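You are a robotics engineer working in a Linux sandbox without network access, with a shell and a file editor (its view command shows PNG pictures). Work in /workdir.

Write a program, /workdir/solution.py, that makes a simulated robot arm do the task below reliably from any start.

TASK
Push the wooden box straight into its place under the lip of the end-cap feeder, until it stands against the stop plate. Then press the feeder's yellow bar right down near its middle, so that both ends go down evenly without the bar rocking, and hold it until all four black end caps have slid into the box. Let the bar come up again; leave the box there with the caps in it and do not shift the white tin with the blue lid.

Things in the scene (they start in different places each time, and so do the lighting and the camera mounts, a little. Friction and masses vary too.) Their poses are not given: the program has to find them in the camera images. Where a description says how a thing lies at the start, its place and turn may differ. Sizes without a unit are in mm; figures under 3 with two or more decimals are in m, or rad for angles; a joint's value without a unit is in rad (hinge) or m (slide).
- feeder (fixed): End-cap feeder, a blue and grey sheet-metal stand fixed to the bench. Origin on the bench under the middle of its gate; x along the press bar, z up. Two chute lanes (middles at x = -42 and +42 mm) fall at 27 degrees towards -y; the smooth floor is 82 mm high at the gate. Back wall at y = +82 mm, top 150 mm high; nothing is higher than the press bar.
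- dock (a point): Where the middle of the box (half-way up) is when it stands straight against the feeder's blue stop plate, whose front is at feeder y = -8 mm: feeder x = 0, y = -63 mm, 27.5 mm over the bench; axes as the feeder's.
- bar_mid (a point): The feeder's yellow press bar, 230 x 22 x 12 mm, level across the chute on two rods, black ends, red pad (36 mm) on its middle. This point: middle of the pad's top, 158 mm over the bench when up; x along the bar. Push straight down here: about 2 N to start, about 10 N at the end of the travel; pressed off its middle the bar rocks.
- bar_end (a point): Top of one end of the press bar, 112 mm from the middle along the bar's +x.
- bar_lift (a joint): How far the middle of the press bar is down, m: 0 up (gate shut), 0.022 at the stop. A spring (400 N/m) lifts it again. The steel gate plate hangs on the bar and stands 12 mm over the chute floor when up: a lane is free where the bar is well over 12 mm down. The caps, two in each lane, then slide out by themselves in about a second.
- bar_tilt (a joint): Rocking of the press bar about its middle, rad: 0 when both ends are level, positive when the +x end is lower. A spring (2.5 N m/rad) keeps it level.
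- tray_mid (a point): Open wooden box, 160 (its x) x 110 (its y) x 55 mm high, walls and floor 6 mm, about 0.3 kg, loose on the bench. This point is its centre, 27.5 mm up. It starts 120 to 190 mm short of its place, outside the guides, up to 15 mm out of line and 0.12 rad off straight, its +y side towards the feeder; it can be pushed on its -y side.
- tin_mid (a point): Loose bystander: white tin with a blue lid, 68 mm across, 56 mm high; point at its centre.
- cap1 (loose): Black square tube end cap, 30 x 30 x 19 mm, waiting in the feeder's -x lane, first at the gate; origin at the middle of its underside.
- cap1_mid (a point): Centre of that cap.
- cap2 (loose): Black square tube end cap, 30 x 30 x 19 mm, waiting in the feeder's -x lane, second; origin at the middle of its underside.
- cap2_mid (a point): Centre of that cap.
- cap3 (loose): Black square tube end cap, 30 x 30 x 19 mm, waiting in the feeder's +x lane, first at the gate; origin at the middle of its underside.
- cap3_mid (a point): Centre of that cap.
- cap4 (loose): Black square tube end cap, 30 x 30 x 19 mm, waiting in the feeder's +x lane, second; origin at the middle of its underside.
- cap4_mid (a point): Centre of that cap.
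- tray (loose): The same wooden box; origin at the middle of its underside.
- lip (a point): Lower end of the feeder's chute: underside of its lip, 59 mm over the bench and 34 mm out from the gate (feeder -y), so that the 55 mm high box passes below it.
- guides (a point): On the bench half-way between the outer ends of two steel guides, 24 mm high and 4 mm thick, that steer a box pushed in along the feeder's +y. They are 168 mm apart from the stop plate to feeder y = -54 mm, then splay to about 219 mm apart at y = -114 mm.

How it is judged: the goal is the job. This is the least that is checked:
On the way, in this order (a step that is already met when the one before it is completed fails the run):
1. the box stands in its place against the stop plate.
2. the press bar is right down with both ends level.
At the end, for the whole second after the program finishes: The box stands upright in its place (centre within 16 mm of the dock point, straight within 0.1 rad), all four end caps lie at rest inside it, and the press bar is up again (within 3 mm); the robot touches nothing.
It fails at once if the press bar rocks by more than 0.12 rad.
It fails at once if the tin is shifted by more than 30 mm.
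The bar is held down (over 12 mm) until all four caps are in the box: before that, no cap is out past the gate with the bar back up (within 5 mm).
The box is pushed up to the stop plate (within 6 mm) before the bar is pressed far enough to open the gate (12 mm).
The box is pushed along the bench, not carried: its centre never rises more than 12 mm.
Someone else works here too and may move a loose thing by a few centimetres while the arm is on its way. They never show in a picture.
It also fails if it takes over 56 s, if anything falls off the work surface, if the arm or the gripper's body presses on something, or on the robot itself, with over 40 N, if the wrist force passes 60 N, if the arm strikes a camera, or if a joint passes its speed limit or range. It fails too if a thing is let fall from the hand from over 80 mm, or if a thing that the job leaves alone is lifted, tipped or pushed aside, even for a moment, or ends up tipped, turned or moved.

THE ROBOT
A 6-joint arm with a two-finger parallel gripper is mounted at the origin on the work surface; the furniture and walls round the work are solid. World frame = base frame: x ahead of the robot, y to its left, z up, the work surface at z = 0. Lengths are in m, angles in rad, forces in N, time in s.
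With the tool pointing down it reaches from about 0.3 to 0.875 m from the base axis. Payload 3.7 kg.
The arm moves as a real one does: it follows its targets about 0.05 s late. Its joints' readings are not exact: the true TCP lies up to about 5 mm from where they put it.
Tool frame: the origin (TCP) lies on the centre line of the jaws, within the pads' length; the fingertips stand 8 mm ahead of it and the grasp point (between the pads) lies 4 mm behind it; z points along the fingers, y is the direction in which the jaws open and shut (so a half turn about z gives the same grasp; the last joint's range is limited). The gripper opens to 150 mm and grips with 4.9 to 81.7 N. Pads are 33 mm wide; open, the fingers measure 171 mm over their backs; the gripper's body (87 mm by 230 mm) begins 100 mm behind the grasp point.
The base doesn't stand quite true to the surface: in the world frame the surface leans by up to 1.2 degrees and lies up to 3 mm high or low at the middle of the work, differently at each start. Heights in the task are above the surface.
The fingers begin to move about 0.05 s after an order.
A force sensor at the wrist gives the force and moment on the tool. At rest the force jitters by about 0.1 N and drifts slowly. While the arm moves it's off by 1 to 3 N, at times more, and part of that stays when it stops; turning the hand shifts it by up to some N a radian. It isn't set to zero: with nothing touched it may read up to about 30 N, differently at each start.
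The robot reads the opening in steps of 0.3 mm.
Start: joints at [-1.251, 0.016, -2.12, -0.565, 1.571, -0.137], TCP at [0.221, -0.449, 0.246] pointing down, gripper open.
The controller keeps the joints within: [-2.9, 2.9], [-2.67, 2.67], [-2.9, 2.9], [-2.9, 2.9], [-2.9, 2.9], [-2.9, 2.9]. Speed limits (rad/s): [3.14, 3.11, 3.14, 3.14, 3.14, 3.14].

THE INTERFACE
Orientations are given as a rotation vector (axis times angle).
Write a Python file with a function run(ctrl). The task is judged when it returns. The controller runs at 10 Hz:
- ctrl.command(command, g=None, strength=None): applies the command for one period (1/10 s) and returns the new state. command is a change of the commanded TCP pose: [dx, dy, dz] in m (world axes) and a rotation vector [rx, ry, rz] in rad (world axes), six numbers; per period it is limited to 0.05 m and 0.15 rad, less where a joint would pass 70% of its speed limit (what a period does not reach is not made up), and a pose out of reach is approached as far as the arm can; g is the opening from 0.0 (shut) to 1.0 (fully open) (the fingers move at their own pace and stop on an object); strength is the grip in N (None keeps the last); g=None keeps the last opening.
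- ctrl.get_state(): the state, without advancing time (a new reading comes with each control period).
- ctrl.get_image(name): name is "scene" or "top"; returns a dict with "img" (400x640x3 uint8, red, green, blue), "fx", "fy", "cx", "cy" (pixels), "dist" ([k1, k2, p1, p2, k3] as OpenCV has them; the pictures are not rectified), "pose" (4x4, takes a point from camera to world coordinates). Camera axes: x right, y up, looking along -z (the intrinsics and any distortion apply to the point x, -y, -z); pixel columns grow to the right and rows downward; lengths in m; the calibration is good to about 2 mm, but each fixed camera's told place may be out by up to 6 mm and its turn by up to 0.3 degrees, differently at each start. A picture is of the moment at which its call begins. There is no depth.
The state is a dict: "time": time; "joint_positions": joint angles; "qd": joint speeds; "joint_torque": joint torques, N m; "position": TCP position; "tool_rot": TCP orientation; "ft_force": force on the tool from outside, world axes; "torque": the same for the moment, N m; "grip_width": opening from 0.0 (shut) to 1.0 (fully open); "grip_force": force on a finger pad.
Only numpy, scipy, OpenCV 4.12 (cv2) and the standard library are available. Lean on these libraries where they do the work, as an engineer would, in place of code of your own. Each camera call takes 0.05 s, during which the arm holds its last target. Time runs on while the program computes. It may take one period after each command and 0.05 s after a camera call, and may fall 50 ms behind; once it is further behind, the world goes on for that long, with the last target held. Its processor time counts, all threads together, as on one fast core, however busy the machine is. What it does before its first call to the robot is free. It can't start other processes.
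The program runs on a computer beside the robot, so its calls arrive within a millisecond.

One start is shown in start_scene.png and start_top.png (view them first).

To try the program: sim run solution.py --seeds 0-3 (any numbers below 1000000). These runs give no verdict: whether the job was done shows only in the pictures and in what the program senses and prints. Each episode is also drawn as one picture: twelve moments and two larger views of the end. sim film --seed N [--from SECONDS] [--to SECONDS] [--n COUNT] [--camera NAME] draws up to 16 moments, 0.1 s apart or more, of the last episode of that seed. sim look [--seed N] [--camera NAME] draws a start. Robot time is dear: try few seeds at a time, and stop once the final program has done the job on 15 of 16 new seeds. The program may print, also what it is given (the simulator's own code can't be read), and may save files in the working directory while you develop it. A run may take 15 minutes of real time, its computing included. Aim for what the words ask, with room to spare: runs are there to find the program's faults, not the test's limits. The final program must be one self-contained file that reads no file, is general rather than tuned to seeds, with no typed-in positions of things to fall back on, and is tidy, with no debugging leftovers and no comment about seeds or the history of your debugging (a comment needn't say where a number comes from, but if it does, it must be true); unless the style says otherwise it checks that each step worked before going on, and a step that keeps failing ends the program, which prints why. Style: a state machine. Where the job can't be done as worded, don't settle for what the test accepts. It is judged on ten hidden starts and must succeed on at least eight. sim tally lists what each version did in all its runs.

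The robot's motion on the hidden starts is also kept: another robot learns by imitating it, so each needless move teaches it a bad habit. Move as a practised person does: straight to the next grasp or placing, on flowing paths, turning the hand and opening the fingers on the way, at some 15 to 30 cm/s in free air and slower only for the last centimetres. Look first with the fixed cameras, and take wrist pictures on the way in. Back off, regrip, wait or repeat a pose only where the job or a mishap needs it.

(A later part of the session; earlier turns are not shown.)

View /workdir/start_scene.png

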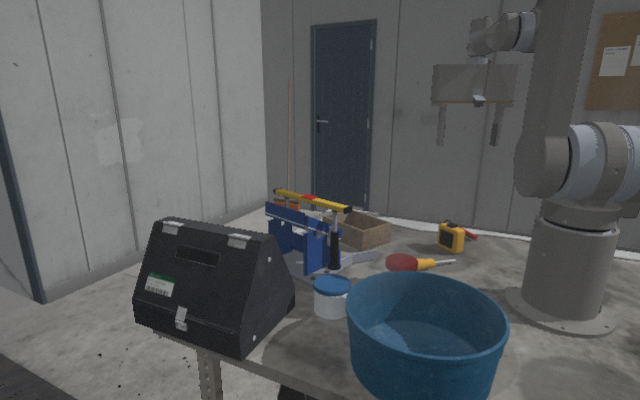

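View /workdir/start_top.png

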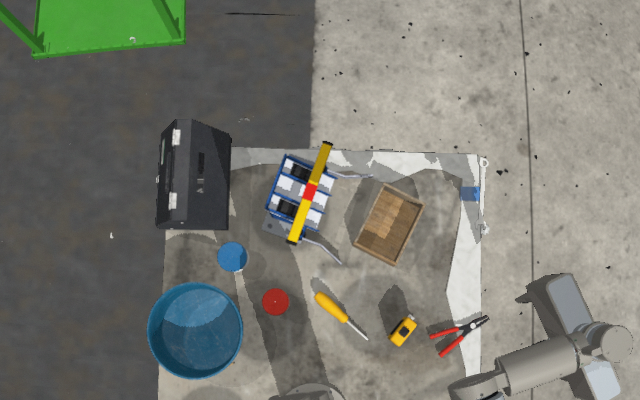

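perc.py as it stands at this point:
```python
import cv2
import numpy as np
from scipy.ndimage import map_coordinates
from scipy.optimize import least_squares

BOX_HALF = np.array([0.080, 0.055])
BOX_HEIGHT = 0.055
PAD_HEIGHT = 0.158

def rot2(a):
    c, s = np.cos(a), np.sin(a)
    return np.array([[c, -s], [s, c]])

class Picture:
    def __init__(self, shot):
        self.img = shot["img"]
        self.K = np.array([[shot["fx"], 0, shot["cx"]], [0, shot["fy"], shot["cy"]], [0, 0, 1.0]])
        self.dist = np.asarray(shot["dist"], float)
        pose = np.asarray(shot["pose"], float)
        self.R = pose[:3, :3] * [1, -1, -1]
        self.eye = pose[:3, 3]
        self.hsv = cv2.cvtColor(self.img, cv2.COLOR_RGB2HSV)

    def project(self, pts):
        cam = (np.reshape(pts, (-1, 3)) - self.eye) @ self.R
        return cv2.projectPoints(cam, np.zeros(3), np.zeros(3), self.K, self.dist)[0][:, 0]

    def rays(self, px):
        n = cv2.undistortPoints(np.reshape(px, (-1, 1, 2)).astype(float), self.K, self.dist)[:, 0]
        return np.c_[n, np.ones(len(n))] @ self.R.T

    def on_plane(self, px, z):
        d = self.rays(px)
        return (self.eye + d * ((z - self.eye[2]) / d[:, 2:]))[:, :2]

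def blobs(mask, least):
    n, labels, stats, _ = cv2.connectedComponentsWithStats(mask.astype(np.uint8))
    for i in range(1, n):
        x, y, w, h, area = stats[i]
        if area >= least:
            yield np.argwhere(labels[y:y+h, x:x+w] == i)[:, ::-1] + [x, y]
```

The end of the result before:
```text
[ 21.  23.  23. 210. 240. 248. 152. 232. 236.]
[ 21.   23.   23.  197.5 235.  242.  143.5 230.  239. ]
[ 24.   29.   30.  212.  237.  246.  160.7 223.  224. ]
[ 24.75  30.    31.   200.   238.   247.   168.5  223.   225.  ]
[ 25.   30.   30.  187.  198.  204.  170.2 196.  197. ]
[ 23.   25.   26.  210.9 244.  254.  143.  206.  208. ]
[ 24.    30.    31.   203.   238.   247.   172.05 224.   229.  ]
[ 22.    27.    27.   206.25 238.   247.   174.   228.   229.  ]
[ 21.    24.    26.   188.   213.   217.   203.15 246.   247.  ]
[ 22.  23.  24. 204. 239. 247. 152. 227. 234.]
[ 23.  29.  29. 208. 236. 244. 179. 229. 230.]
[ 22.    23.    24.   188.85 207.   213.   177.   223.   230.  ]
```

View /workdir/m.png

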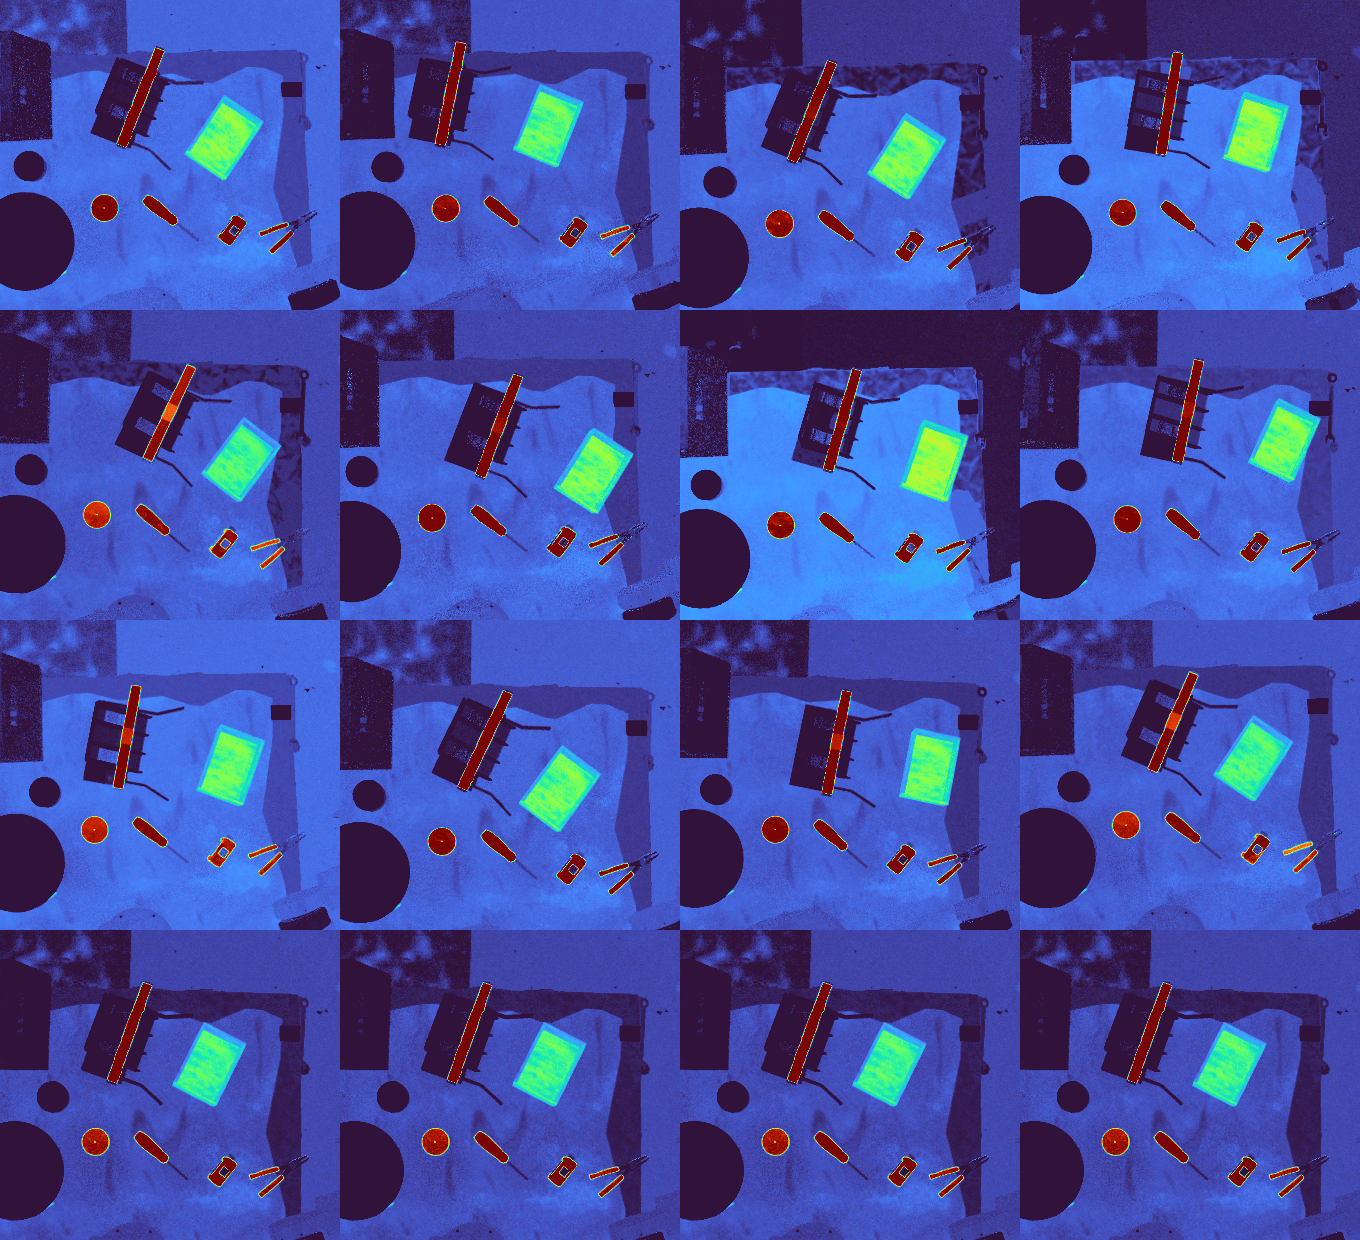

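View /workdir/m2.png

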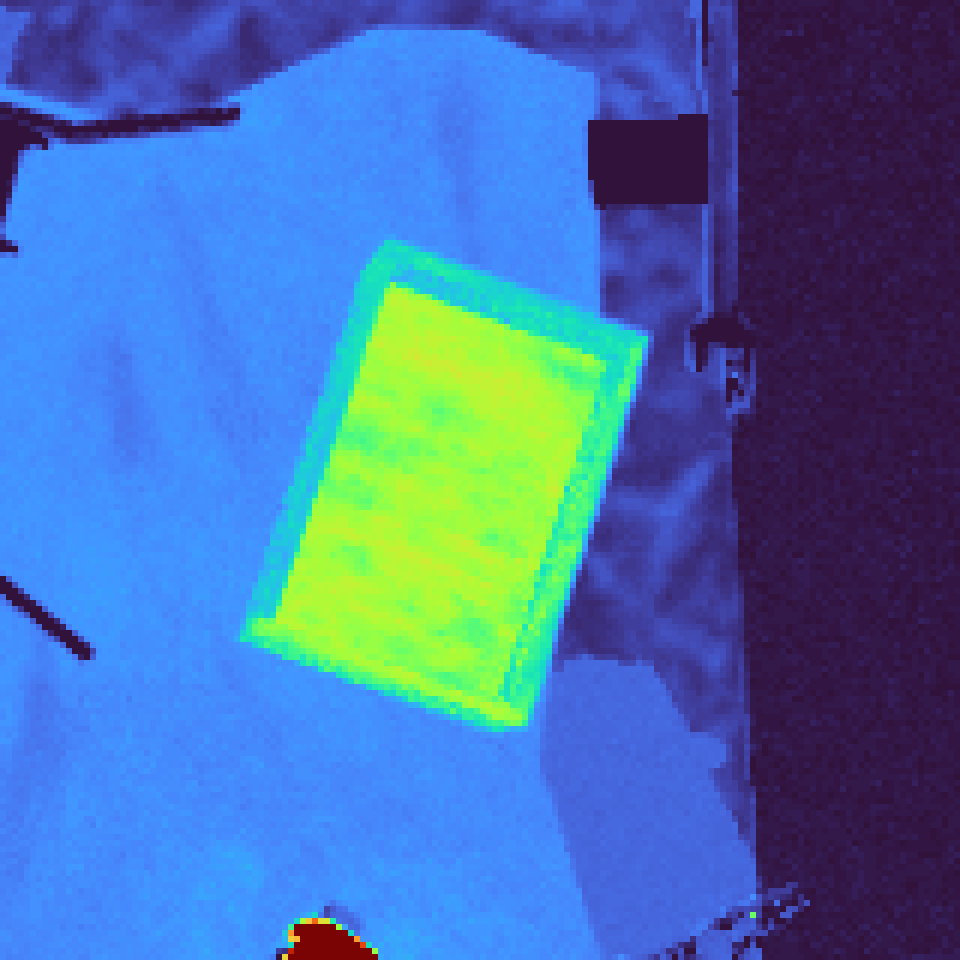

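```bash
cd /workdir; cat >> perc.py <<'E'

def find_feeder(pic):
    hue, sat, val = cv2.split(pic.hsv)
    vivid = (sat > 130) & (val > 60)
    red = vivid & ((hue < 9) | (hue > 170))
    bar = vivid & (sat > 160) & (hue > 18) & (hue < 40)
    bar = cv2.morphologyEx((bar | red).astype(np.uint8), cv2.MORPH_CLOSE, np.ones((3, 3), np.uint8))
    for px in blobs(bar, 400):
        pts = pic.on_plane(px, PAD_HEIGHT)
        mid = pts.mean(0)
        _, spread, axes = np.linalg.svd(pts - mid, full_matrices=False)
        length, width = spread * np.sqrt(12 / len(pts))
        on_pad = red[px[:, 1], px[:, 0]]
        if not (0.19 < length < 0.25 and 0.015 < width < 0.032 and 0.08 < on_pad.mean() < 0.3):
            continue
        pad = pts[on_pad].mean(0)
        if np.linalg.norm(pad - mid) > 0.01:
            continue
        yaw = np.arctan2(axes[0, 1], axes[0, 0])
        blue = pic.on_plane(np.argwhere(vivid & (hue > 100) & (hue < 125))[::4, ::-1], 0.12)
        blue = (blue - pad) @ rot2(yaw)
        blue = blue[(np.abs(blue) < 0.1).all(1)]
        if len(blue) < 10:
            continue
        if blue[:, 1].mean() < 0:
            yaw -= np.copysign(np.pi, yaw)
        print(length,width,on_pad.mean(),pad-mid,blue[:,1].mean())
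        return np.r_[pad, yaw]

CELL=0.001
def plan_view(pic, feeder, xs, ys, z):
    grid = np.stack(np.meshgrid(xs, ys), -1).reshape(-1, 2) @ rot2(feeder[2]).T + feeder[:2]
    cam = (np.c_[grid, np.full(len(grid), z)] - pic.eye) @ pic.R
E
python3 - <<'E'
import sys; sys.path.insert(0,'/workdir')
from perc import *
import pickle
d=pickle.load(open('/workdir/data/g0.pkl','rb'))['top']
print(find_feeder(Picture(d)))
for i in range(7,19):
    d['img']=cv2.imread(f'/workdir/pics/look_{i}.png')[...,::-1].copy()
    print(find_feeder(Picture(d)))
E
```

```text
0.2220795689455244 0.022968292890309952 0.16100957354221063 [0.00309908 0.00011559] -0.04352574534622376
[ 0.51591036  0.0883071  -0.13118974]
0.2139736447801662 0.021523685650004783 0.1643192488262911 [ 0.00253394 -0.00089115] -0.0419847577970047
[ 4.92527957e-01 -9.26820001e-05 -3.95154126e-01]
0.2166641130066181 0.02193114208782531 0.16467341306347746 [ 0.00231302 -0.00030203] -0.04495691490502157
[ 0.50184206  0.06263646 -0.21256849]
0.21826214792296106 0.021512800879893358 0.16605504587155964 [ 0.00223014 -0.00066046] -0.04159619828850929
[ 0.46340504  0.01832697 -0.40098159]
0.2132602444935948 0.021332453324438803 0.1676190476190476 [ 0.00334082 -0.00036127] -0.043991339170269976
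[ 0.47991046 -0.0174273  -0.18821087]
0.21135992742157003 0.020371697624156578 0.17417417417417416 [ 0.00284151 -0.00139232] -0.05660298848434834
[ 0.47981956 -0.05974137 -0.46615197]
0.21998221050214492 0.021895089827226932 0.1709706144256456 [ 0.00237751 -0.00095024] -0.049328041694185
[ 0.45304135 -0.0374708  -0.38165654]
0.21361792497614782 0.021459050116065154 0.168075117370892 [ 0.00360075 -0.00103621] -0.047042455881225256
[ 0.46595324 -0.0448742  -0.30184207]
0.21381197281747047 0.021117461672432444 0.16843118383060635 [ 0.00338169 -0.0009437 ] -0.04912937842066805
[ 0.48467064 -0.05714936 -0.23517292]
0.21358844455376097 0.02071475336738116 0.1671497584541063 [ 0.00198963 -0.0002927 ] -0.059551515979250444
[ 0.4523674   0.02912385 -0.1943564 ]
0.21792278619558653 0.022068670316224566 0.16533333333333333 [ 0.00311202 -0.0014364 ] -0.04173043102329027
[ 0.44428054 -0.00834467 -0.46082213]
0.21371972153048285 0.02107292282983931 0.16303317535545023 [ 0.00249768 -0.00046915] -0.04854057448023116
[ 0.43963078 -0.03178341 -0.21429929]
0.21790914603823971 0.021229239055729016 0.17273576097105509 [ 0.00246572 -0.00072745] -0.05155157088333661
[ 0.48239738 -0.02547311 -0.42138228]
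```

```bash
cd /workdir; cat > exp.py <<'E'
import cv2, pickle, os
import numpy as np
from scipy.optimize import least_squares
from scipy.spatial.transform import Rotation as R
E
sed -n '5,$p' perc.py | sed '/^CELL/,$d' | grep -v 'print(length' >> exp.py; cat >> exp.py <<'E'
def to_f(f,p): return (p-f[:2])@rot2(f[2])
def to_w(f,p): return np.asarray(p)@rot2(f[2]).T+f[:2]
def find_box(pic,f):
    corners=to_w(f,[[-.17,-.39],[.17,-.39],[.17,-.02],[-.17,-.02]])
    roi=np.zeros(pic.img.shape[:2],np.uint8)
    cv2.fillConvexPoly(roi,pic.project(np.c_[corners,np.full(4,BOX_HEIGHT)]).round().astype(np.int32),1)
    r,_,b=cv2.split(cv2.GaussianBlur(pic.img.astype(np.float32),(3,3),0.6))
    w=(r-b)/(r+b+10)
    bench=np.percentile(w[roi>0],55)
    m=((w>bench+0.055)&(w<0.6)&(roi>0)).astype(np.uint8)
    m=cv2.morphologyEx(m,cv2.MORPH_OPEN,np.ones((3,3),np.uint8))
    cs,_=cv2.findContours(m,cv2.RETR_EXTERNAL,cv2.CHAIN_APPROX_NONE)
    c=max(cs,key=cv2.contourArea)
    pts=to_f(f,pic.on_plane(c,BOX_HEIGHT)); eye=to_f(f,pic.eye[:2]); k=BOX_HEIGHT/pic.eye[2]
    def res(p):
        q=(pts-p[:2])@rot2(p[2]); e=(eye-p[:2])@rot2(p[2])
        hi=np.maximum(BOX_HALF,BOX_HALF+k*(e-BOX_HALF)); lo=np.minimum(-BOX_HALF,-BOX_HALF+k*(e+BOX_HALF))
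        return (np.maximum(q-hi,lo-q).max(1)+0.0008)*1000
    s=least_squares(res,np.r_[(pts.max(0)+pts.min(0))/2,0],loss='cauchy',f_scale=1.5,x_scale=[1,1,12])
    return s.x,np.mean(abs(s.fun)<2.5),len(pts),np.median(s.fun)
def run(ctrl):
    np.set_printoptions(precision=4,suppress=True,linewidth=200)
    s=ctrl.get_state(); log=[]
    pic=Picture(ctrl.get_image('top')); f=find_feeder(pic); b=find_box(pic,f); print(f,b); b=b[0]
    m=R.from_rotvec(s['tool_rot']).as_matrix()
    cur=np.r_[to_f(f,s['position'][:2]),s['position'][2],0]
    a=np.arctan2(m[1,1],m[0,1])-f[2]; cur[3]=(a+np.pi/2)%np.pi-np.pi/2
    F0=np.zeros(3)
    def go(t,g=None,look=False,tag=''):
        nonlocal cur,s
        d=t-cur; cur=np.array(t)
        s=ctrl.command(np.r_[rot2(f[2])@d[:2],d[2],0,0,d[3]],g)
        F=s['ft_force']-F0; F=np.r_[F[:2]@rot2(f[2]),F[2]]
        o=''
        if look:
            im=ctrl.get_image('top'); log.append((s['time'],im))
            try: o=find_box(Picture(im),f)
            except Exception as e: o=e
        print(f"{tag} {s['time']:.2f}",cur,np.r_[to_f(f,s['position'][:2]),s['position'][2]],F.round(1),o)
        return F,o
    def behind(b,gap): return np.r_[b[:2]+rot2(b[2])@[0,-.055-.0165-gap],0.03,b[2]]
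    def sm(u): return u*u*(3-2*u)
    p0=cur.copy(); N=24
    for i in range(1,N+1):
        u=sm(i/N); e=behind(b,.03); c=e+[0,-.02,.1,0]
        F,o=go((1-u)**2*p0+2*u*(1-u)*c+u*u*e,g=0.6,look=i%2==0,tag='A')
        if i%2==0 and o[1]>.7: b=o[0]
    F0=s['ft_force'].copy()
    p0=cur.copy(); b0=b.copy()
    ys=np.arange(b0[1]-.03,-.063-.015,.008)
    for i,y in enumerate(ys):
        u=sm(np.clip((y-b0[1])/(-.11-b0[1]),0,1))
        go(behind(np.array([b0[0]*(1-u),y,b0[2]*(1-u)]),0),look=i%3==0,tag='P')
    for i in range(35):
        F,_=go(cur+[0,.001,0,0],tag='S')
        if F[1]<-8: break
    go(cur,look=True)
    p0=cur.copy(); e=np.array([0,0,.185,0]); c1=p0+[0,-.03,.1,0]; c2=np.array([0,-.09,.25,0]); N=18
    for i in range(1,N+1):
        u=sm(i/N); go((1-u)**3*p0+3*u*(1-u)**2*c1+3*u*u*(1-u)*c2+u**3*e,g=.07 if i>4 else None,tag='B',look=i==8)
    go(cur); F0=s['ft_force'].copy()
    for i in range(50):
        F,_=go(cur-[0,0,.003 if cur[2]>.155 else .001,0],tag='D')
        if F[2]>15: break
    for i in range(14): go(cur,look=True,tag='H')
    for i in range(10): go(cur+[0,0,.006,0],tag='U')
    go(cur,look=True)
    pickle.dump((f,log),open(f'data/e{f[0]:.4f}.pkl','wb'))
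E
sim run exp.py --seeds 0 > o.txt; cat o.txt; ls data pics
```

```text
seed 0: ran (15.55 s)
  peaks (forces smoothed over 0.04 s; joint_speed as a share of its limit): {'wrist_N': 34.36, 'joint_speed': 0.36}
  printed:
    [ 0.4695 -0.0672 -0.4361] (array([ 0.0053, -0.1926, -0.0677]), np.float64(0.8363636363636363), 220, np.float64(-1.0937918972134866))
    A 0.15 [-0.0639 -0.4494  0.245   0.8832] [-0.0642 -0.4507  0.2463] [  0.4  12.4 -18.3] 
    A 0.25 [-0.0621 -0.4455  0.2416  0.8555] [-0.0626 -0.4486  0.245 ] [  0.6  12.4 -18.1] (array([ 0.0053, -0.1927, -0.0637]), np.float64(0.8080357142857143), 224, np.float64(-1.2011159712934707))
    A 0.40 [-0.0592 -0.4393  0.2362  0.8124] [-0.0604 -0.4432  0.2402] [ -0.3  11.5 -17.3] 
    A 0.50 [-0.0555 -0.4312  0.2291  0.7564] [-0.057 -0.436  0.234] [  0.4  12.3 -17.8] (array([ 0.0053, -0.1927, -0.0677]), np.float64(0.8235294117647058), 221, np.float64(-1.2064467393613312))
    A 0.65 [-0.0512 -0.4216  0.2203  0.6896] [-0.0529 -0.4271  0.2259] [ -0.2  12.4 -17.3] 
    A 0.75 [-0.0464 -0.4109  0.2103  0.6162] [-0.0482 -0.4171  0.2168] [ -0.4  10.7 -17.5] (array([ 0.0054, -0.1926, -0.066 ]), np.float64(0.8227272727272728), 220, np.float64(-1.13758300767748))
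    A 0.90 [-0.0412 -0.3994  0.1991  0.5392] [-0.0432 -0.4058  0.2058] [  0.4  10.5 -17.5] 
    A 1.00 [-0.036  -0.3877  0.187   0.4602] [-0.0377 -0.3944  0.1947] [  1.1  12.6 -19.1] (array([ 0.0053, -0.1927, -0.0663]), np.float64(0.8738317757009346), 214, np.float64(-1.0668105990578831))
    A 1.15 [-0.0309 -0.3759  0.1743  0.3819] [-0.0327 -0.3823  0.1817] [  1.4  11.7 -17. ] 
    A 1.25 [-0.026  -0.3644  0.1611  0.307 ] [-0.0274 -0.371   0.1693] [  0.7  12.3 -18.3] (array([ 0.0053, -0.1926, -0.0666]), np.float64(0.847926267281106), 217, np.float64(-1.1105100086249036))
    A 1.40 [-0.0214 -0.3534  0.1476  0.2368] [-0.0229 -0.3593  0.1552] [  0.6  12.5 -17.4] 
    A 1.50 [-0.0172 -0.3431  0.134   0.1733] [-0.0181 -0.349   0.1424] [  1.2  13.4 -18.5] (array([ 0.0054, -0.1926, -0.0652]), np.float64(0.8227272727272728), 220, np.float64(-1.1315214924369892))
    A 1.65 [-0.0133 -0.3338  0.1206  0.1183] [-0.0145 -0.3389  0.1282] [  1.2  12.1 -16.1] 
    A 1.75 [-0.0101 -0.3255  0.1075  0.0704] [-0.0104 -0.3304  0.1157] [  1.   13.  -18.7] (array([ 0.0054, -0.1925, -0.066 ]), np.float64(0.8837209302325582), 215, np.float64(-0.9962298706553637))
    A 1.90 [-0.0076 -0.3182  0.0949  0.03  ] [-0.0081 -0.3223  0.102 ] [  1.9  11.6 -17.1] 
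    A 2.00 [-0.0055 -0.312   0.0829 -0.0015] [-0.0053 -0.3159  0.0905] [  1.6  12.2 -18.3] (array([ 0.0053, -0.1925, -0.0634]), np.float64(0.9289099526066351), 211, np.float64(-1.021532615879619))
    A 2.15 [-0.0038 -0.3069  0.0718 -0.023 ] [-0.0039 -0.31    0.0782] [  0.9  12.  -17.6] 
    A 2.25 [-0.0027 -0.3029  0.0616 -0.04  ] [-0.002  -0.3058  0.0683] [  1.9  12.4 -17.8] (array([ 0.0054, -0.1925, -0.0651]), np.float64(0.9018691588785047), 214, np.float64(-0.9763123035048622))
    A 2.40 [-0.002  -0.2997  0.0526 -0.053 ] [-0.0016 -0.3019  0.058 ] [  1.6  11.9 -18. ] 
    A 2.50 [-0.0016 -0.2974  0.0449 -0.0598] [-0.0007 -0.2994  0.0502] [  1.2  12.  -18.9] (array([ 0.0054, -0.1925, -0.064 ]), np.float64(0.8981481481481481), 216, np.float64(-1.0259464579456314))
    A 2.65 [-0.0012 -0.2957  0.0386 -0.0623] [-0.0008 -0.2971  0.0426] [  1.8  12.1 -17.8] 
    A 2.75 [-0.0012 -0.2946  0.0339 -0.0637] [-0.0004 -0.2958  0.0373] [  1.5  12.8 -19.2] (array([ 0.0054, -0.1925, -0.0662]), np.float64(0.8883720930232558), 215, np.float64(-0.9501529089465478))
    A 2.90 [-0.0014 -0.294   0.031  -0.0661] [-0.0011 -0.2944  0.0326] [  1.8  12.  -18.1] 
    A 3.00 [-0.0014 -0.2938  0.03   -0.0662] [-0.0012 -0.2941  0.0309] [  1.4  11.7 -18.6] (array([ 0.0054, -0.1924, -0.0645]), np.float64(0.933649289099526), 211, np.float64(-0.9647434794403615))
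    P 3.15 [ 0.0008 -0.2937  0.03   -0.0645] [-0.0006 -0.2938  0.0304] [-0.   0.5 -0.2] (array([ 0.0054, -0.1924, -0.0632]), np.float64(0.9339622641509434), 212, np.float64(-0.9567170083648067))
    P 3.30 [ 0.0008 -0.2857  0.03   -0.0645] [ 0.0014 -0.2907  0.0306] [ 0.4 -0.5 -0.2] 
    P 3.40 [ 0.0008 -0.2777  0.03   -0.0645] [ 0.0008 -0.2817  0.0299] [-0.2 -0.1  0.5] 
    P 3.50 [ 0.0008 -0.2697  0.03   -0.0645] [ 0.0004 -0.273   0.0295] [ 0.2  0.9 -0.5] (array([ 0.0054, -0.1927, -0.0613]), np.float64(0.7647058823529411), 221, np.float64(-1.270885387805116))
    P 3.65 [ 0.0008 -0.2617  0.03   -0.0644] [ 0.0009 -0.2654  0.03  ] [-0.2 -0.4 -0.2] 
    P 3.75 [ 0.0007 -0.2538  0.03   -0.0619] [ 0.0009 -0.2578  0.0302] [-0.7 -1.   0. ] 
    P 3.85 [ 0.0007 -0.2458  0.03   -0.0566] [ 0.0008 -0.2496  0.0303] [ 0.6 -0.3  0.7] (array([ 0.005 , -0.1791, -0.0609]), np.float64(0.6695652173913044), 230, np.float64(-1.1401904435742274))
    P 4.00 [ 0.0006 -0.2378  0.03   -0.0493] [ 0.0009 -0.2416  0.0303] [-0.5 -0.9 -0.8] 
    P 4.10 [ 0.0005 -0.2298  0.03   -0.0406] [ 0.0007 -0.2338  0.0304] [ 0.5 -0.8  0.7] 
    P 4.20 [ 0.0004 -0.2219  0.03   -0.0313] [ 0.0007 -0.2255  0.0304] [ 0.8 -0.8  1.6] (array([ 0.0033, -0.1547, -0.0407]), np.float64(0.6986899563318777), 229, np.float64(-1.0167053021958397))
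    P 4.35 [ 0.0003 -0.2139  0.03   -0.0221] [ 0.0005 -0.2178  0.0303] [ 0.4 -1.4 -0.8] 
    P 4.45 [ 0.0002 -0.2059  0.03   -0.0136] [ 0.0004 -0.2099  0.0304] [ 0.3 -0.1  0.5] 
    P 4.55 [ 0.0001 -0.1979  0.03   -0.0066] [ 0.0003 -0.2016  0.0304] [0.3 0.3 0.6] (array([ 0.0016, -0.1311, -0.0153]), np.float64(0.6723404255319149), 235, np.float64(-1.1808595418651238))
    P 4.70 [ 0.     -0.1899  0.03   -0.0019] [ 0.0002 -0.1937  0.0303] [ 0.1 -1.7  0.4] 
    P 4.80 [ 0.     -0.1819  0.03   -0.    ] [ 0.0002 -0.1859  0.0303] [-0.1 -1.   0.8] 
    P 4.90 [ 0.     -0.1739  0.03   -0.    ] [ 0.0001 -0.1776  0.0304] [ 0.5 -0.8  1.5] (array([ 0.0008, -0.1069, -0.0039]), np.float64(0.6853448275862069), 232, np.float64(-1.1007071948468727))
    P 5.05 [ 0.     -0.1659  0.03   -0.    ] [ 0.0001 -0.1697  0.0303] [ 0.1 -1.4  0.4] 
    P 5.15 [ 0.     -0.1579  0.03   -0.    ] [ 0.0002 -0.1618  0.0303] [-0.9 -1.5  0.4] 
    P 5.25 [ 0.     -0.1499  0.03   -0.    ] [ 0.0001 -0.1536  0.0303] [ 0.5 -1.6  1.5] (array([ 0.0012, -0.0807, -0.0099]), np.float64(0.4268774703557312), 253, np.float64(-6.075433261540151))
    S 5.40 [ 0.     -0.1489  0.03    0.    ] [-0.     -0.1486  0.0303] [-0.5 -0.   0. ] 
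    S 5.50 [ 0.     -0.1479  0.03    0.    ] [ 0.     -0.1484  0.0303] [-0.5 -0.5  0.3] 
    S 5.60 [ 0.     -0.1469  0.03    0.    ] [ 0.     -0.1477  0.0303] [-0.2 -0.4  0.1] 
    S 5.70 [ 0.     -0.1459  0.03    0.    ] [ 0.0001 -0.1466  0.0303] [-0.1 -0.4 -0.1] 
    S 5.80 [ 0.     -0.1449  0.03    0.    ] [ 0.0001 -0.1455  0.0303] [ 0.1 -0.2 -0.1] 
    S 5.90 [ 0.     -0.1439  0.03    0.    ] [ 0.0001 -0.1445  0.0303] [ 0.2 -0.6  0.3] 
    S 6.00 [ 0.     -0.1429  0.03    0.    ] [ 0.0001 -0.1435  0.0303] [ 0.2 -0.   0.4] 
    S 6.10 [ 0.     -0.1419  0.03    0.    ] [ 0.0001 -0.1425  0.0303] [-0.1 -0.   0.3] 
    S 6.20 [ 0.     -0.1409  0.03    0.    ] [ 0.0001 -0.1415  0.0303] [-0.  -0.4  0.5] 
    S 6.30 [ 0.     -0.1399  0.03    0.    ] [ 0.0001 -0.1405  0.0303] [-0.1 -0.7  0.5] 
    S 6.40 [ 0.     -0.1389  0.03    0.    ] [ 0.0002 -0.1395  0.0303] [-0.  -0.4  0.4] 
    S 6.50 [ 0.     -0.1379  0.03    0.    ] [ 0.0002 -0.1385  0.0304] [-0.3 -0.6  0.7] 
    S 6.60 [ 0.     -0.1369  0.03    0.    ] [ 0.0002 -0.1375  0.0303] [-0.1 -0.7  0.8] 
    S 6.70 [ 0.     -0.1359  0.03    0.    ] [ 0.0002 -0.1365  0.0304] [ 0.3 -0.3  1.2] 
    S 6.80 [ 0.     -0.1349  0.03    0.    ] [ 0.0002 -0.1355  0.0304] [-0.2 -0.7  1.2] 
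    S 6.90 [ 0.     -0.1339  0.03    0.    ] [ 0.0002 -0.1352  0.0304] [ 1.4 -5.4  0.3] 
    S 7.00 [ 0.     -0.1329  0.03    0.    ] [ 0.0002 -0.1352  0.0305] [ 2.1 -9.1  0. ] 
     7.10 [ 0.     -0.1329  0.03    0.    ] [ 0.0002 -0.1352  0.0306] [  2.3 -10.3  -0.2] (array([ 0.0015, -0.0563, -0.0577]), np.float64(0.40725806451612906), 248, np.float64(-4.739025788825785))
    B 7.25 [ 0.     -0.1337  0.0327  0.    ] [ 0.     -0.1352  0.0315] [ 2.3 -9.4 -2.4] 
    B 7.35 [ 0.     -0.1356  0.0404  0.    ] [-0.0013 -0.1356  0.0354] [ 1.4 -5.6 -3.5] 
    B 7.45 [ 0.     -0.1379  0.0525  0.    ] [-0.0018 -0.1371  0.0449] [-0.4 -3.3 -3.2] 
    B 7.55 [ 0.     -0.1395  0.0684  0.    ] [-0.0017 -0.1387  0.0592] [ 0.7 -1.8 -2.3] 
    B 7.65 [ 0.     -0.1395  0.0873  0.    ] [-0.0014 -0.1388  0.077 ] [-0.6 -0.1 -0.6] 
    B 7.75 [ 0.     -0.137   0.1082  0.    ] [-0.001  -0.1379  0.0975] [-0.9  0.1  0.3] 
    B 7.85 [ 0.     -0.1315  0.1298  0.    ] [-0.0006 -0.1343  0.1194] [0.7 0.8 0.4] 
    B 7.95 [ 0.     -0.123   0.1507  0.    ] [-0.0003 -0.1273  0.1412] [-0.4  0.4  0.7] (array([-0.0009, -0.0566, -0.0558]), np.float64(0.37446808510638296), 235, np.float64(-7.114347467998031))
    B 8.10 [ 0.     -0.1114  0.1694  0.    ] [-0.0005 -0.1171  0.1605] [-0.3 -0.2 -1.6] 
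    B 8.20 [ 0.     -0.0974  0.1847  0.    ] [-0.0009 -0.1043  0.1767] [-1.2  0.4  0.8] 
    B 8.30 [ 0.     -0.0817  0.1956  0.    ] [ 0.0006 -0.0892  0.192 ] [1.  0.2 1.1] 
    B 8.40 [ 0.     -0.0651  0.2018  0.    ] [ 0.0006 -0.0728  0.2006] [0.3 0.1 1.7] 
    B 8.50 [ 0.     -0.0485  0.2034  0.    ] [ 0.0005 -0.056   0.2044] [0.1 0.5 0.7] 
    B 8.60 [ 0.     -0.0331  0.2012  0.    ] [-0.0001 -0.04    0.204 ] [0.5 0.1 0. ] 
    B 8.70 [ 0.     -0.0197  0.1965  0.    ] [-0.0003 -0.0255  0.2001] [ 0.2 -0.2  0.7] 
    B 8.80 [ 0.     -0.0092  0.191   0.    ] [ 0.0002 -0.0135  0.1948] [ 0.4  1.1 -0.1] 
    B 8.90 [ 0.     -0.0024  0.1867  0.    ] [-0.0002 -0.005   0.1888] [ 0.2  0.2 -0.3] 
    B 9.00 [0.    0.    0.185 0.   ] [-0.0005 -0.0007  0.185 ] [-0.   0.4  0.1] 
     9.10 [0.    0.    0.185 0.   ] [-0.0002  0.0001  0.1846] [-0.1  0.5  0.4] 
    D 9.20 [0.    0.    0.182 0.   ] [0.0006 0.0002 0.1846] [ 0.4 -0.3  0.3] 
    D 9.30 [0.    0.    0.179 0.   ] [0.0004 0.0001 0.1814] [ 0.1 -0.2 -0.4] 
    D 9.40 [0.    0.    0.176 0.   ] [-0.      0.0001  0.1777] [-0.4 -0.2  0.2] 
    D 9.50 [0.    0.    0.173 0.   ] [0.     0.     0.1746] [-0.1 -0.  -0.1] 
    D 9.60 [0.   0.   0.17 0.  ] [ 0.0001 -0.0001  0.1716] [ 0.6 -0.   0.5] 
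    D 9.70 [0.    0.    0.167 0.   ] [ 0.0002 -0.0001  0.1688] [-1.9  0.   2.2] 
    D 9.80 [0.    0.    0.164 0.   ] [ 0.0002 -0.      0.1658] [-2.3  0.6  3.5] 
    D 9.90 [0.    0.    0.161 0.   ] [ 0.0002 -0.      0.1629] [-3.6  1.   4.4] 
    D 10.00 [0.    0.    0.158 0.   ] [0.0002 0.     0.1599] [-4.1  1.3  5.5] 
    D 10.10 [0.    0.    0.155 0.   ] [0.0002 0.     0.1569] [-4.6  1.2  7.1] 
    D 10.20 [0.    0.    0.154 0.   ] [0.0003 0.     0.1548] [-3.   0.6  7.2] 
    D 10.30 [0.    0.    0.153 0.   ] [0.0005 0.0001 0.1541] [-4.1 -0.2  8.2] 
    D 10.40 [0.    0.    0.152 0.   ] [0.0006 0.0001 0.1533] [-4.  0.  8.] 
    D 10.50 [0.    0.    0.151 0.   ] [0.0007 0.0001 0.1525] [-4.3 -0.1  9.1] 
    D 10.60 [0.   0.   0.15 0.  ] [0.0007 0.0001 0.1515] [-4.3 -0.   9.2] 
    D 10.70 [0.    0.    0.149 0.   ] [0.0007 0.0001 0.1505] [-4.4  0.1  9.7] 
    D 10.80 [0.    0.    0.148 0.   ] [0.0007 0.0001 0.1495] [-5.2 -0.1  9.9] 
    D 10.90 [0.    0.    0.147 0.   ] [0.0007 0.0001 0.1485] [-5.2  0.4 10.3] 
    D 11.00 [0.    0.    0.146 0.   ] [0.0008 0.0001 0.1477] [-11.9  -0.3  20.5] 
    H 11.10 [0.    0.    0.146 0.   ] [0.0009 0.0002 0.1476] [-18.1  -1.5  28.8] (array([-0.0024, -0.0703, -0.0053]), np.float64(0.543778801843318), 217, np.float64(-1.571541952767259))
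    H 11.25 [0.    0.    0.146 0.   ] [0.0009 0.0002 0.1476] [-18.2  -1.4  28.8] (array([-0.0024, -0.0703, -0.0025]), np.float64(0.5483870967741935), 217, np.float64(-1.635339343027497))
    H 11.40 [0.    0.    0.146 0.   ] [0.0009 0.0002 0.1476] [-18.3  -1.5  29. ] (array([-0.0025, -0.0703, -0.0024]), np.float64(0.5576036866359447), 217, np.float64(-1.5126162646708583))
    H 11.55 [0.    0.    0.146 0.   ] [0.0009 0.0002 0.1476] [-18.2  -1.3  28.9] (array([-0.0024, -0.0702, -0.0043]), np.float64(0.543778801843318), 217, np.float64(-1.7192089752181514))
    H 11.70 [0.    0.    0.146 0.   ] [0.0009 0.0002 0.1476] [-18.2  -1.4  28.7] (array([-0.0023, -0.0703, -0.0033]), np.float64(0.543778801843318), 217, np.float64(-1.7651706189706304))
    H 11.85 [0.    0.    0.146 0.   ] [0.0009 0.0002 0.1476] [-18.3  -1.4  28.8] (array([-0.0025, -0.0702, -0.0032]), np.float64(0.5576036866359447), 217, np.float64(-1.5215091726000032))
    H 12.00 [0.    0.    0.146 0.   ] [0.0009 0.0002 0.1476] [-18.3  -1.4  28.9] (array([-0.0025, -0.0702, -0.0036]), np.float64(0.5483870967741935), 217, np.float64(-1.562667580572006))
    H 12.15 [0.    0.    0.146 0.   ] [0.0009 0.0002 0.1476] [-18.2  -1.4  28.8] (array([-0.0024, -0.0702, -0.0032]), np.float64(0.5525114155251142), 219, np.float64(-1.5624690249886284))
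    H 12.30 [0.    0.    0.146 0.   ] [0.0009 0.0002 0.1476] [-18.3  -1.4  28.7] (array([-0.0024, -0.0703, -0.0043]), np.float64(0.5529953917050692), 217, np.float64(-1.5324776615714084))
    H 12.45 [0.    0.    0.146 0.   ] [0.0009 0.0002 0.1476] [-18.2  -1.4  28.8] (array([-0.0024, -0.0702, -0.0045]), np.float64(0.5458715596330275), 218, np.float64(-1.6259334776247854))
    H 12.60 [0.    0.    0.146 0.   ] [0.0009 0.0002 0.1476] [-18.1  -1.4  28.8] (array([-0.0024, -0.0702, -0.0041]), np.float64(0.5412844036697247), 218, np.float64(-1.6027487640129465))
    H 12.75 [0.    0.    0.146 0.   ] [0.0009 0.0002 0.1476] [-18.3  -1.4  28.9] (array([-0.0024, -0.0703, -0.0024]), np.float64(0.5462962962962963), 216, np.float64(-1.602204244228823))
    H 12.90 [0.    0.    0.146 0.   ] [0.0009 0.0002 0.1476] [-18.2  -1.3  28.9] (array([-0.0024, -0.0703, -0.0033]), np.float64(0.543778801843318), 217, np.float64(-1.5850086338026295))
    H 13.05 [0.    0.    0.146 0.   ] [0.0009 0.0002 0.1476] [-18.2  -1.4  28.8] (array([-0.0024, -0.0702, -0.0038]), np.float64(0.543778801843318), 217, np.float64(-1.5609326950106703))
    U 13.20 [0.    0.    0.152 0.   ] [0.0007 0.0001 0.1491] [0.3 1.3 9.3] 
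    U 13.30 [0.    0.    0.158 0.   ] [0.0007 0.0001 0.155 ] [-0.8  0.1  6.7] 
    U 13.40 [0.    0.    0.164 0.   ] [ 0.0007 -0.      0.1612] [0.5 0.2 4.6] 
    U 13.50 [0.   0.   0.17 0.  ] [ 0.0006 -0.0001  0.1671] [2.  0.6 2.2] 
    U 13.60 [0.    0.    0.176 0.   ] [-0.0003 -0.0003  0.1725] [-0.1  0.2 -0.9] 
    U 13.70 [0.    0.    0.182 0.   ] [-0.0007 -0.0003  0.1783] [ 0.  -0.  -0.5] 
    U 13.80 [0.    0.    0.188 0.   ] [-0.0003 -0.0002  0.185 ] [-0.  -0.8  0.4] 
    U 13.90 [0.    0.    0.194 0.   ] [-0.0001 -0.0002  0.1913] [-0.2 -0.5 -0.1] 
    U 14.00 [0.  0.  0.2 0. ] [ 0.     -0.0002  0.1975] [-0.3  0.4  0.5] 
    U 14.10 [0.    0.    0.206 0.   ] [ 0.0001 -0.0002  0.2036] [-0.3  0.3  0.5] 
     14.20 [0.    0.    0.206 0.   ] [ 0.0011 -0.      0.2081] [0.4 0.2 1. ] (array([-0.0026, -0.0702, -0.0026]), np.float64(0.5748792270531401), 207, np.float64(-1.5261291516441935))
seed 0 drawn, picture: /workdir/pics/film_3_0.png
1 run
data:
e0.4695.pkl
g0.pkl
g1.pkl

pics:
film_3_0.png
look_1.png
look_10.png
look_11.png
look_12.png
look_13.png
look_14.png
look_15.png
look_16.png
look_17.png
look_18.png
look_2.png
look_3.png
look_4.png
look_5.png
look_6.png
look_7.png
look_8.png
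look_9.png
```

View /workdir/pics/film_3_0.png

```bash
cd /workdir; python3 -c "
import cv2,numpy as np,pickle
f,log=pickle.load(open('data/e0.4695.pkl','rb'))
ims=[]
for k in (11,15,19,20,21,22,23,25,27,29,35,36):
  t,d=log[k]; a=cv2.resize(d['img'][130:310,270:470,::-1],None,fx=2.2,fy=2.2,interpolation=cv2.INTER_CUBIC); cv2.putText(a,'%.2f'%t,(5,20),0,.7,(0,255,0),2); ims.append(a)
cv2.imwrite('m.png',np.vstack([np.hstack(ims[i:i+4]) for i in (0,4,8)]))
"
```

View /workdir/m.png

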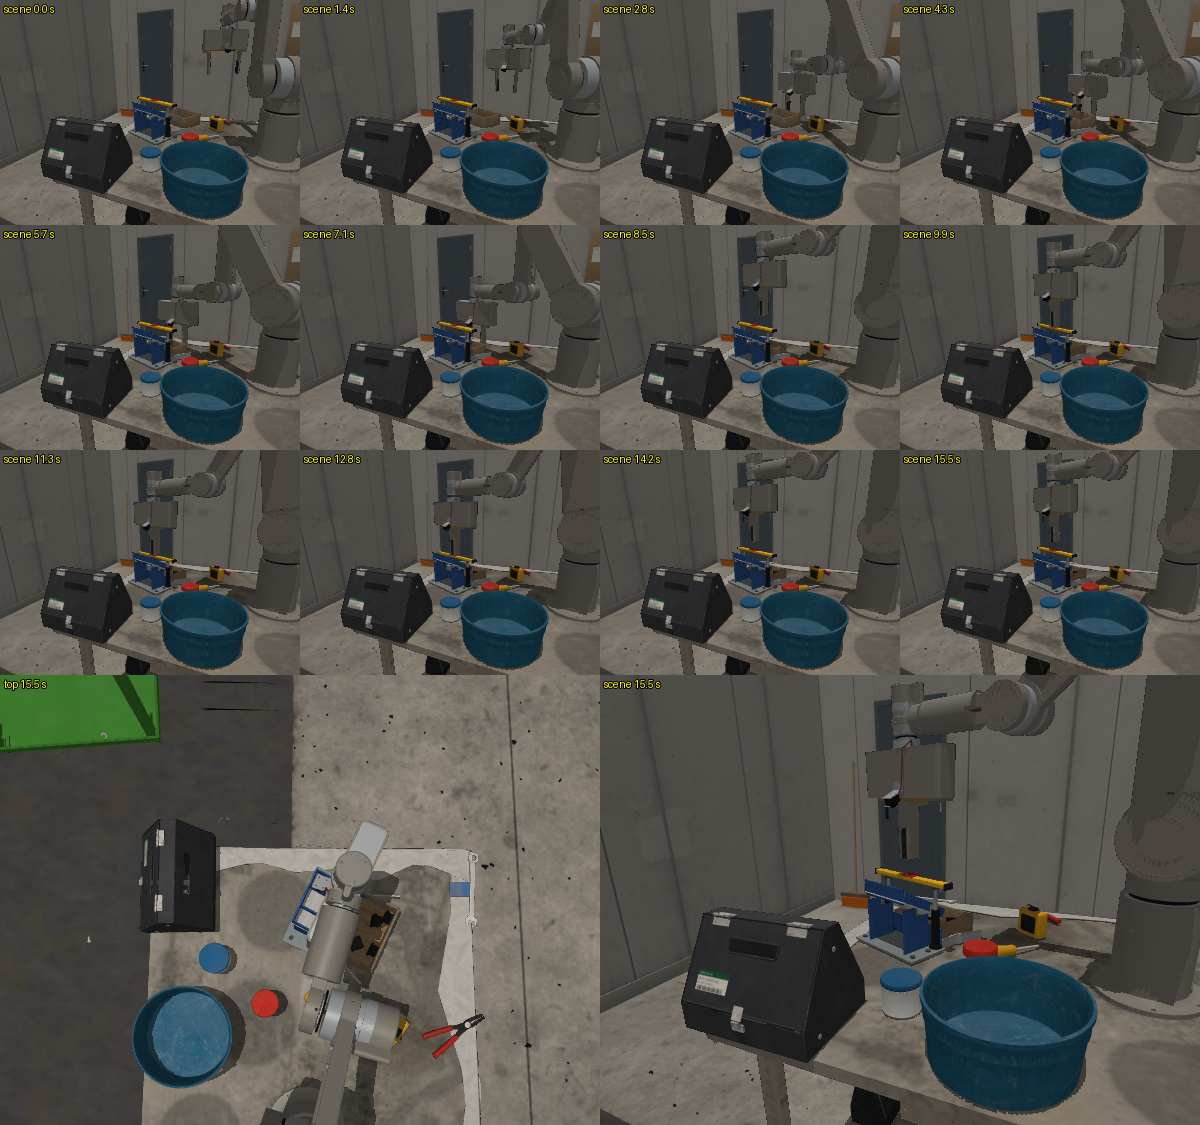

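```text
Traceback (most recent call last):
  File "<string>", line 6, in <module>
    t,d=log[k]; a=cv2.resize(d['img'][130:310,270:470,::-1],None,fx=2.2,fy=2.2,interpolation=cv2.INTER_CUBIC); cv2.putText(a,'%.2f'%t,(5,20),0,.7,(0,255,0),2); ims.append(a)
        ~~~^^^
IndexError: list index out of range
```

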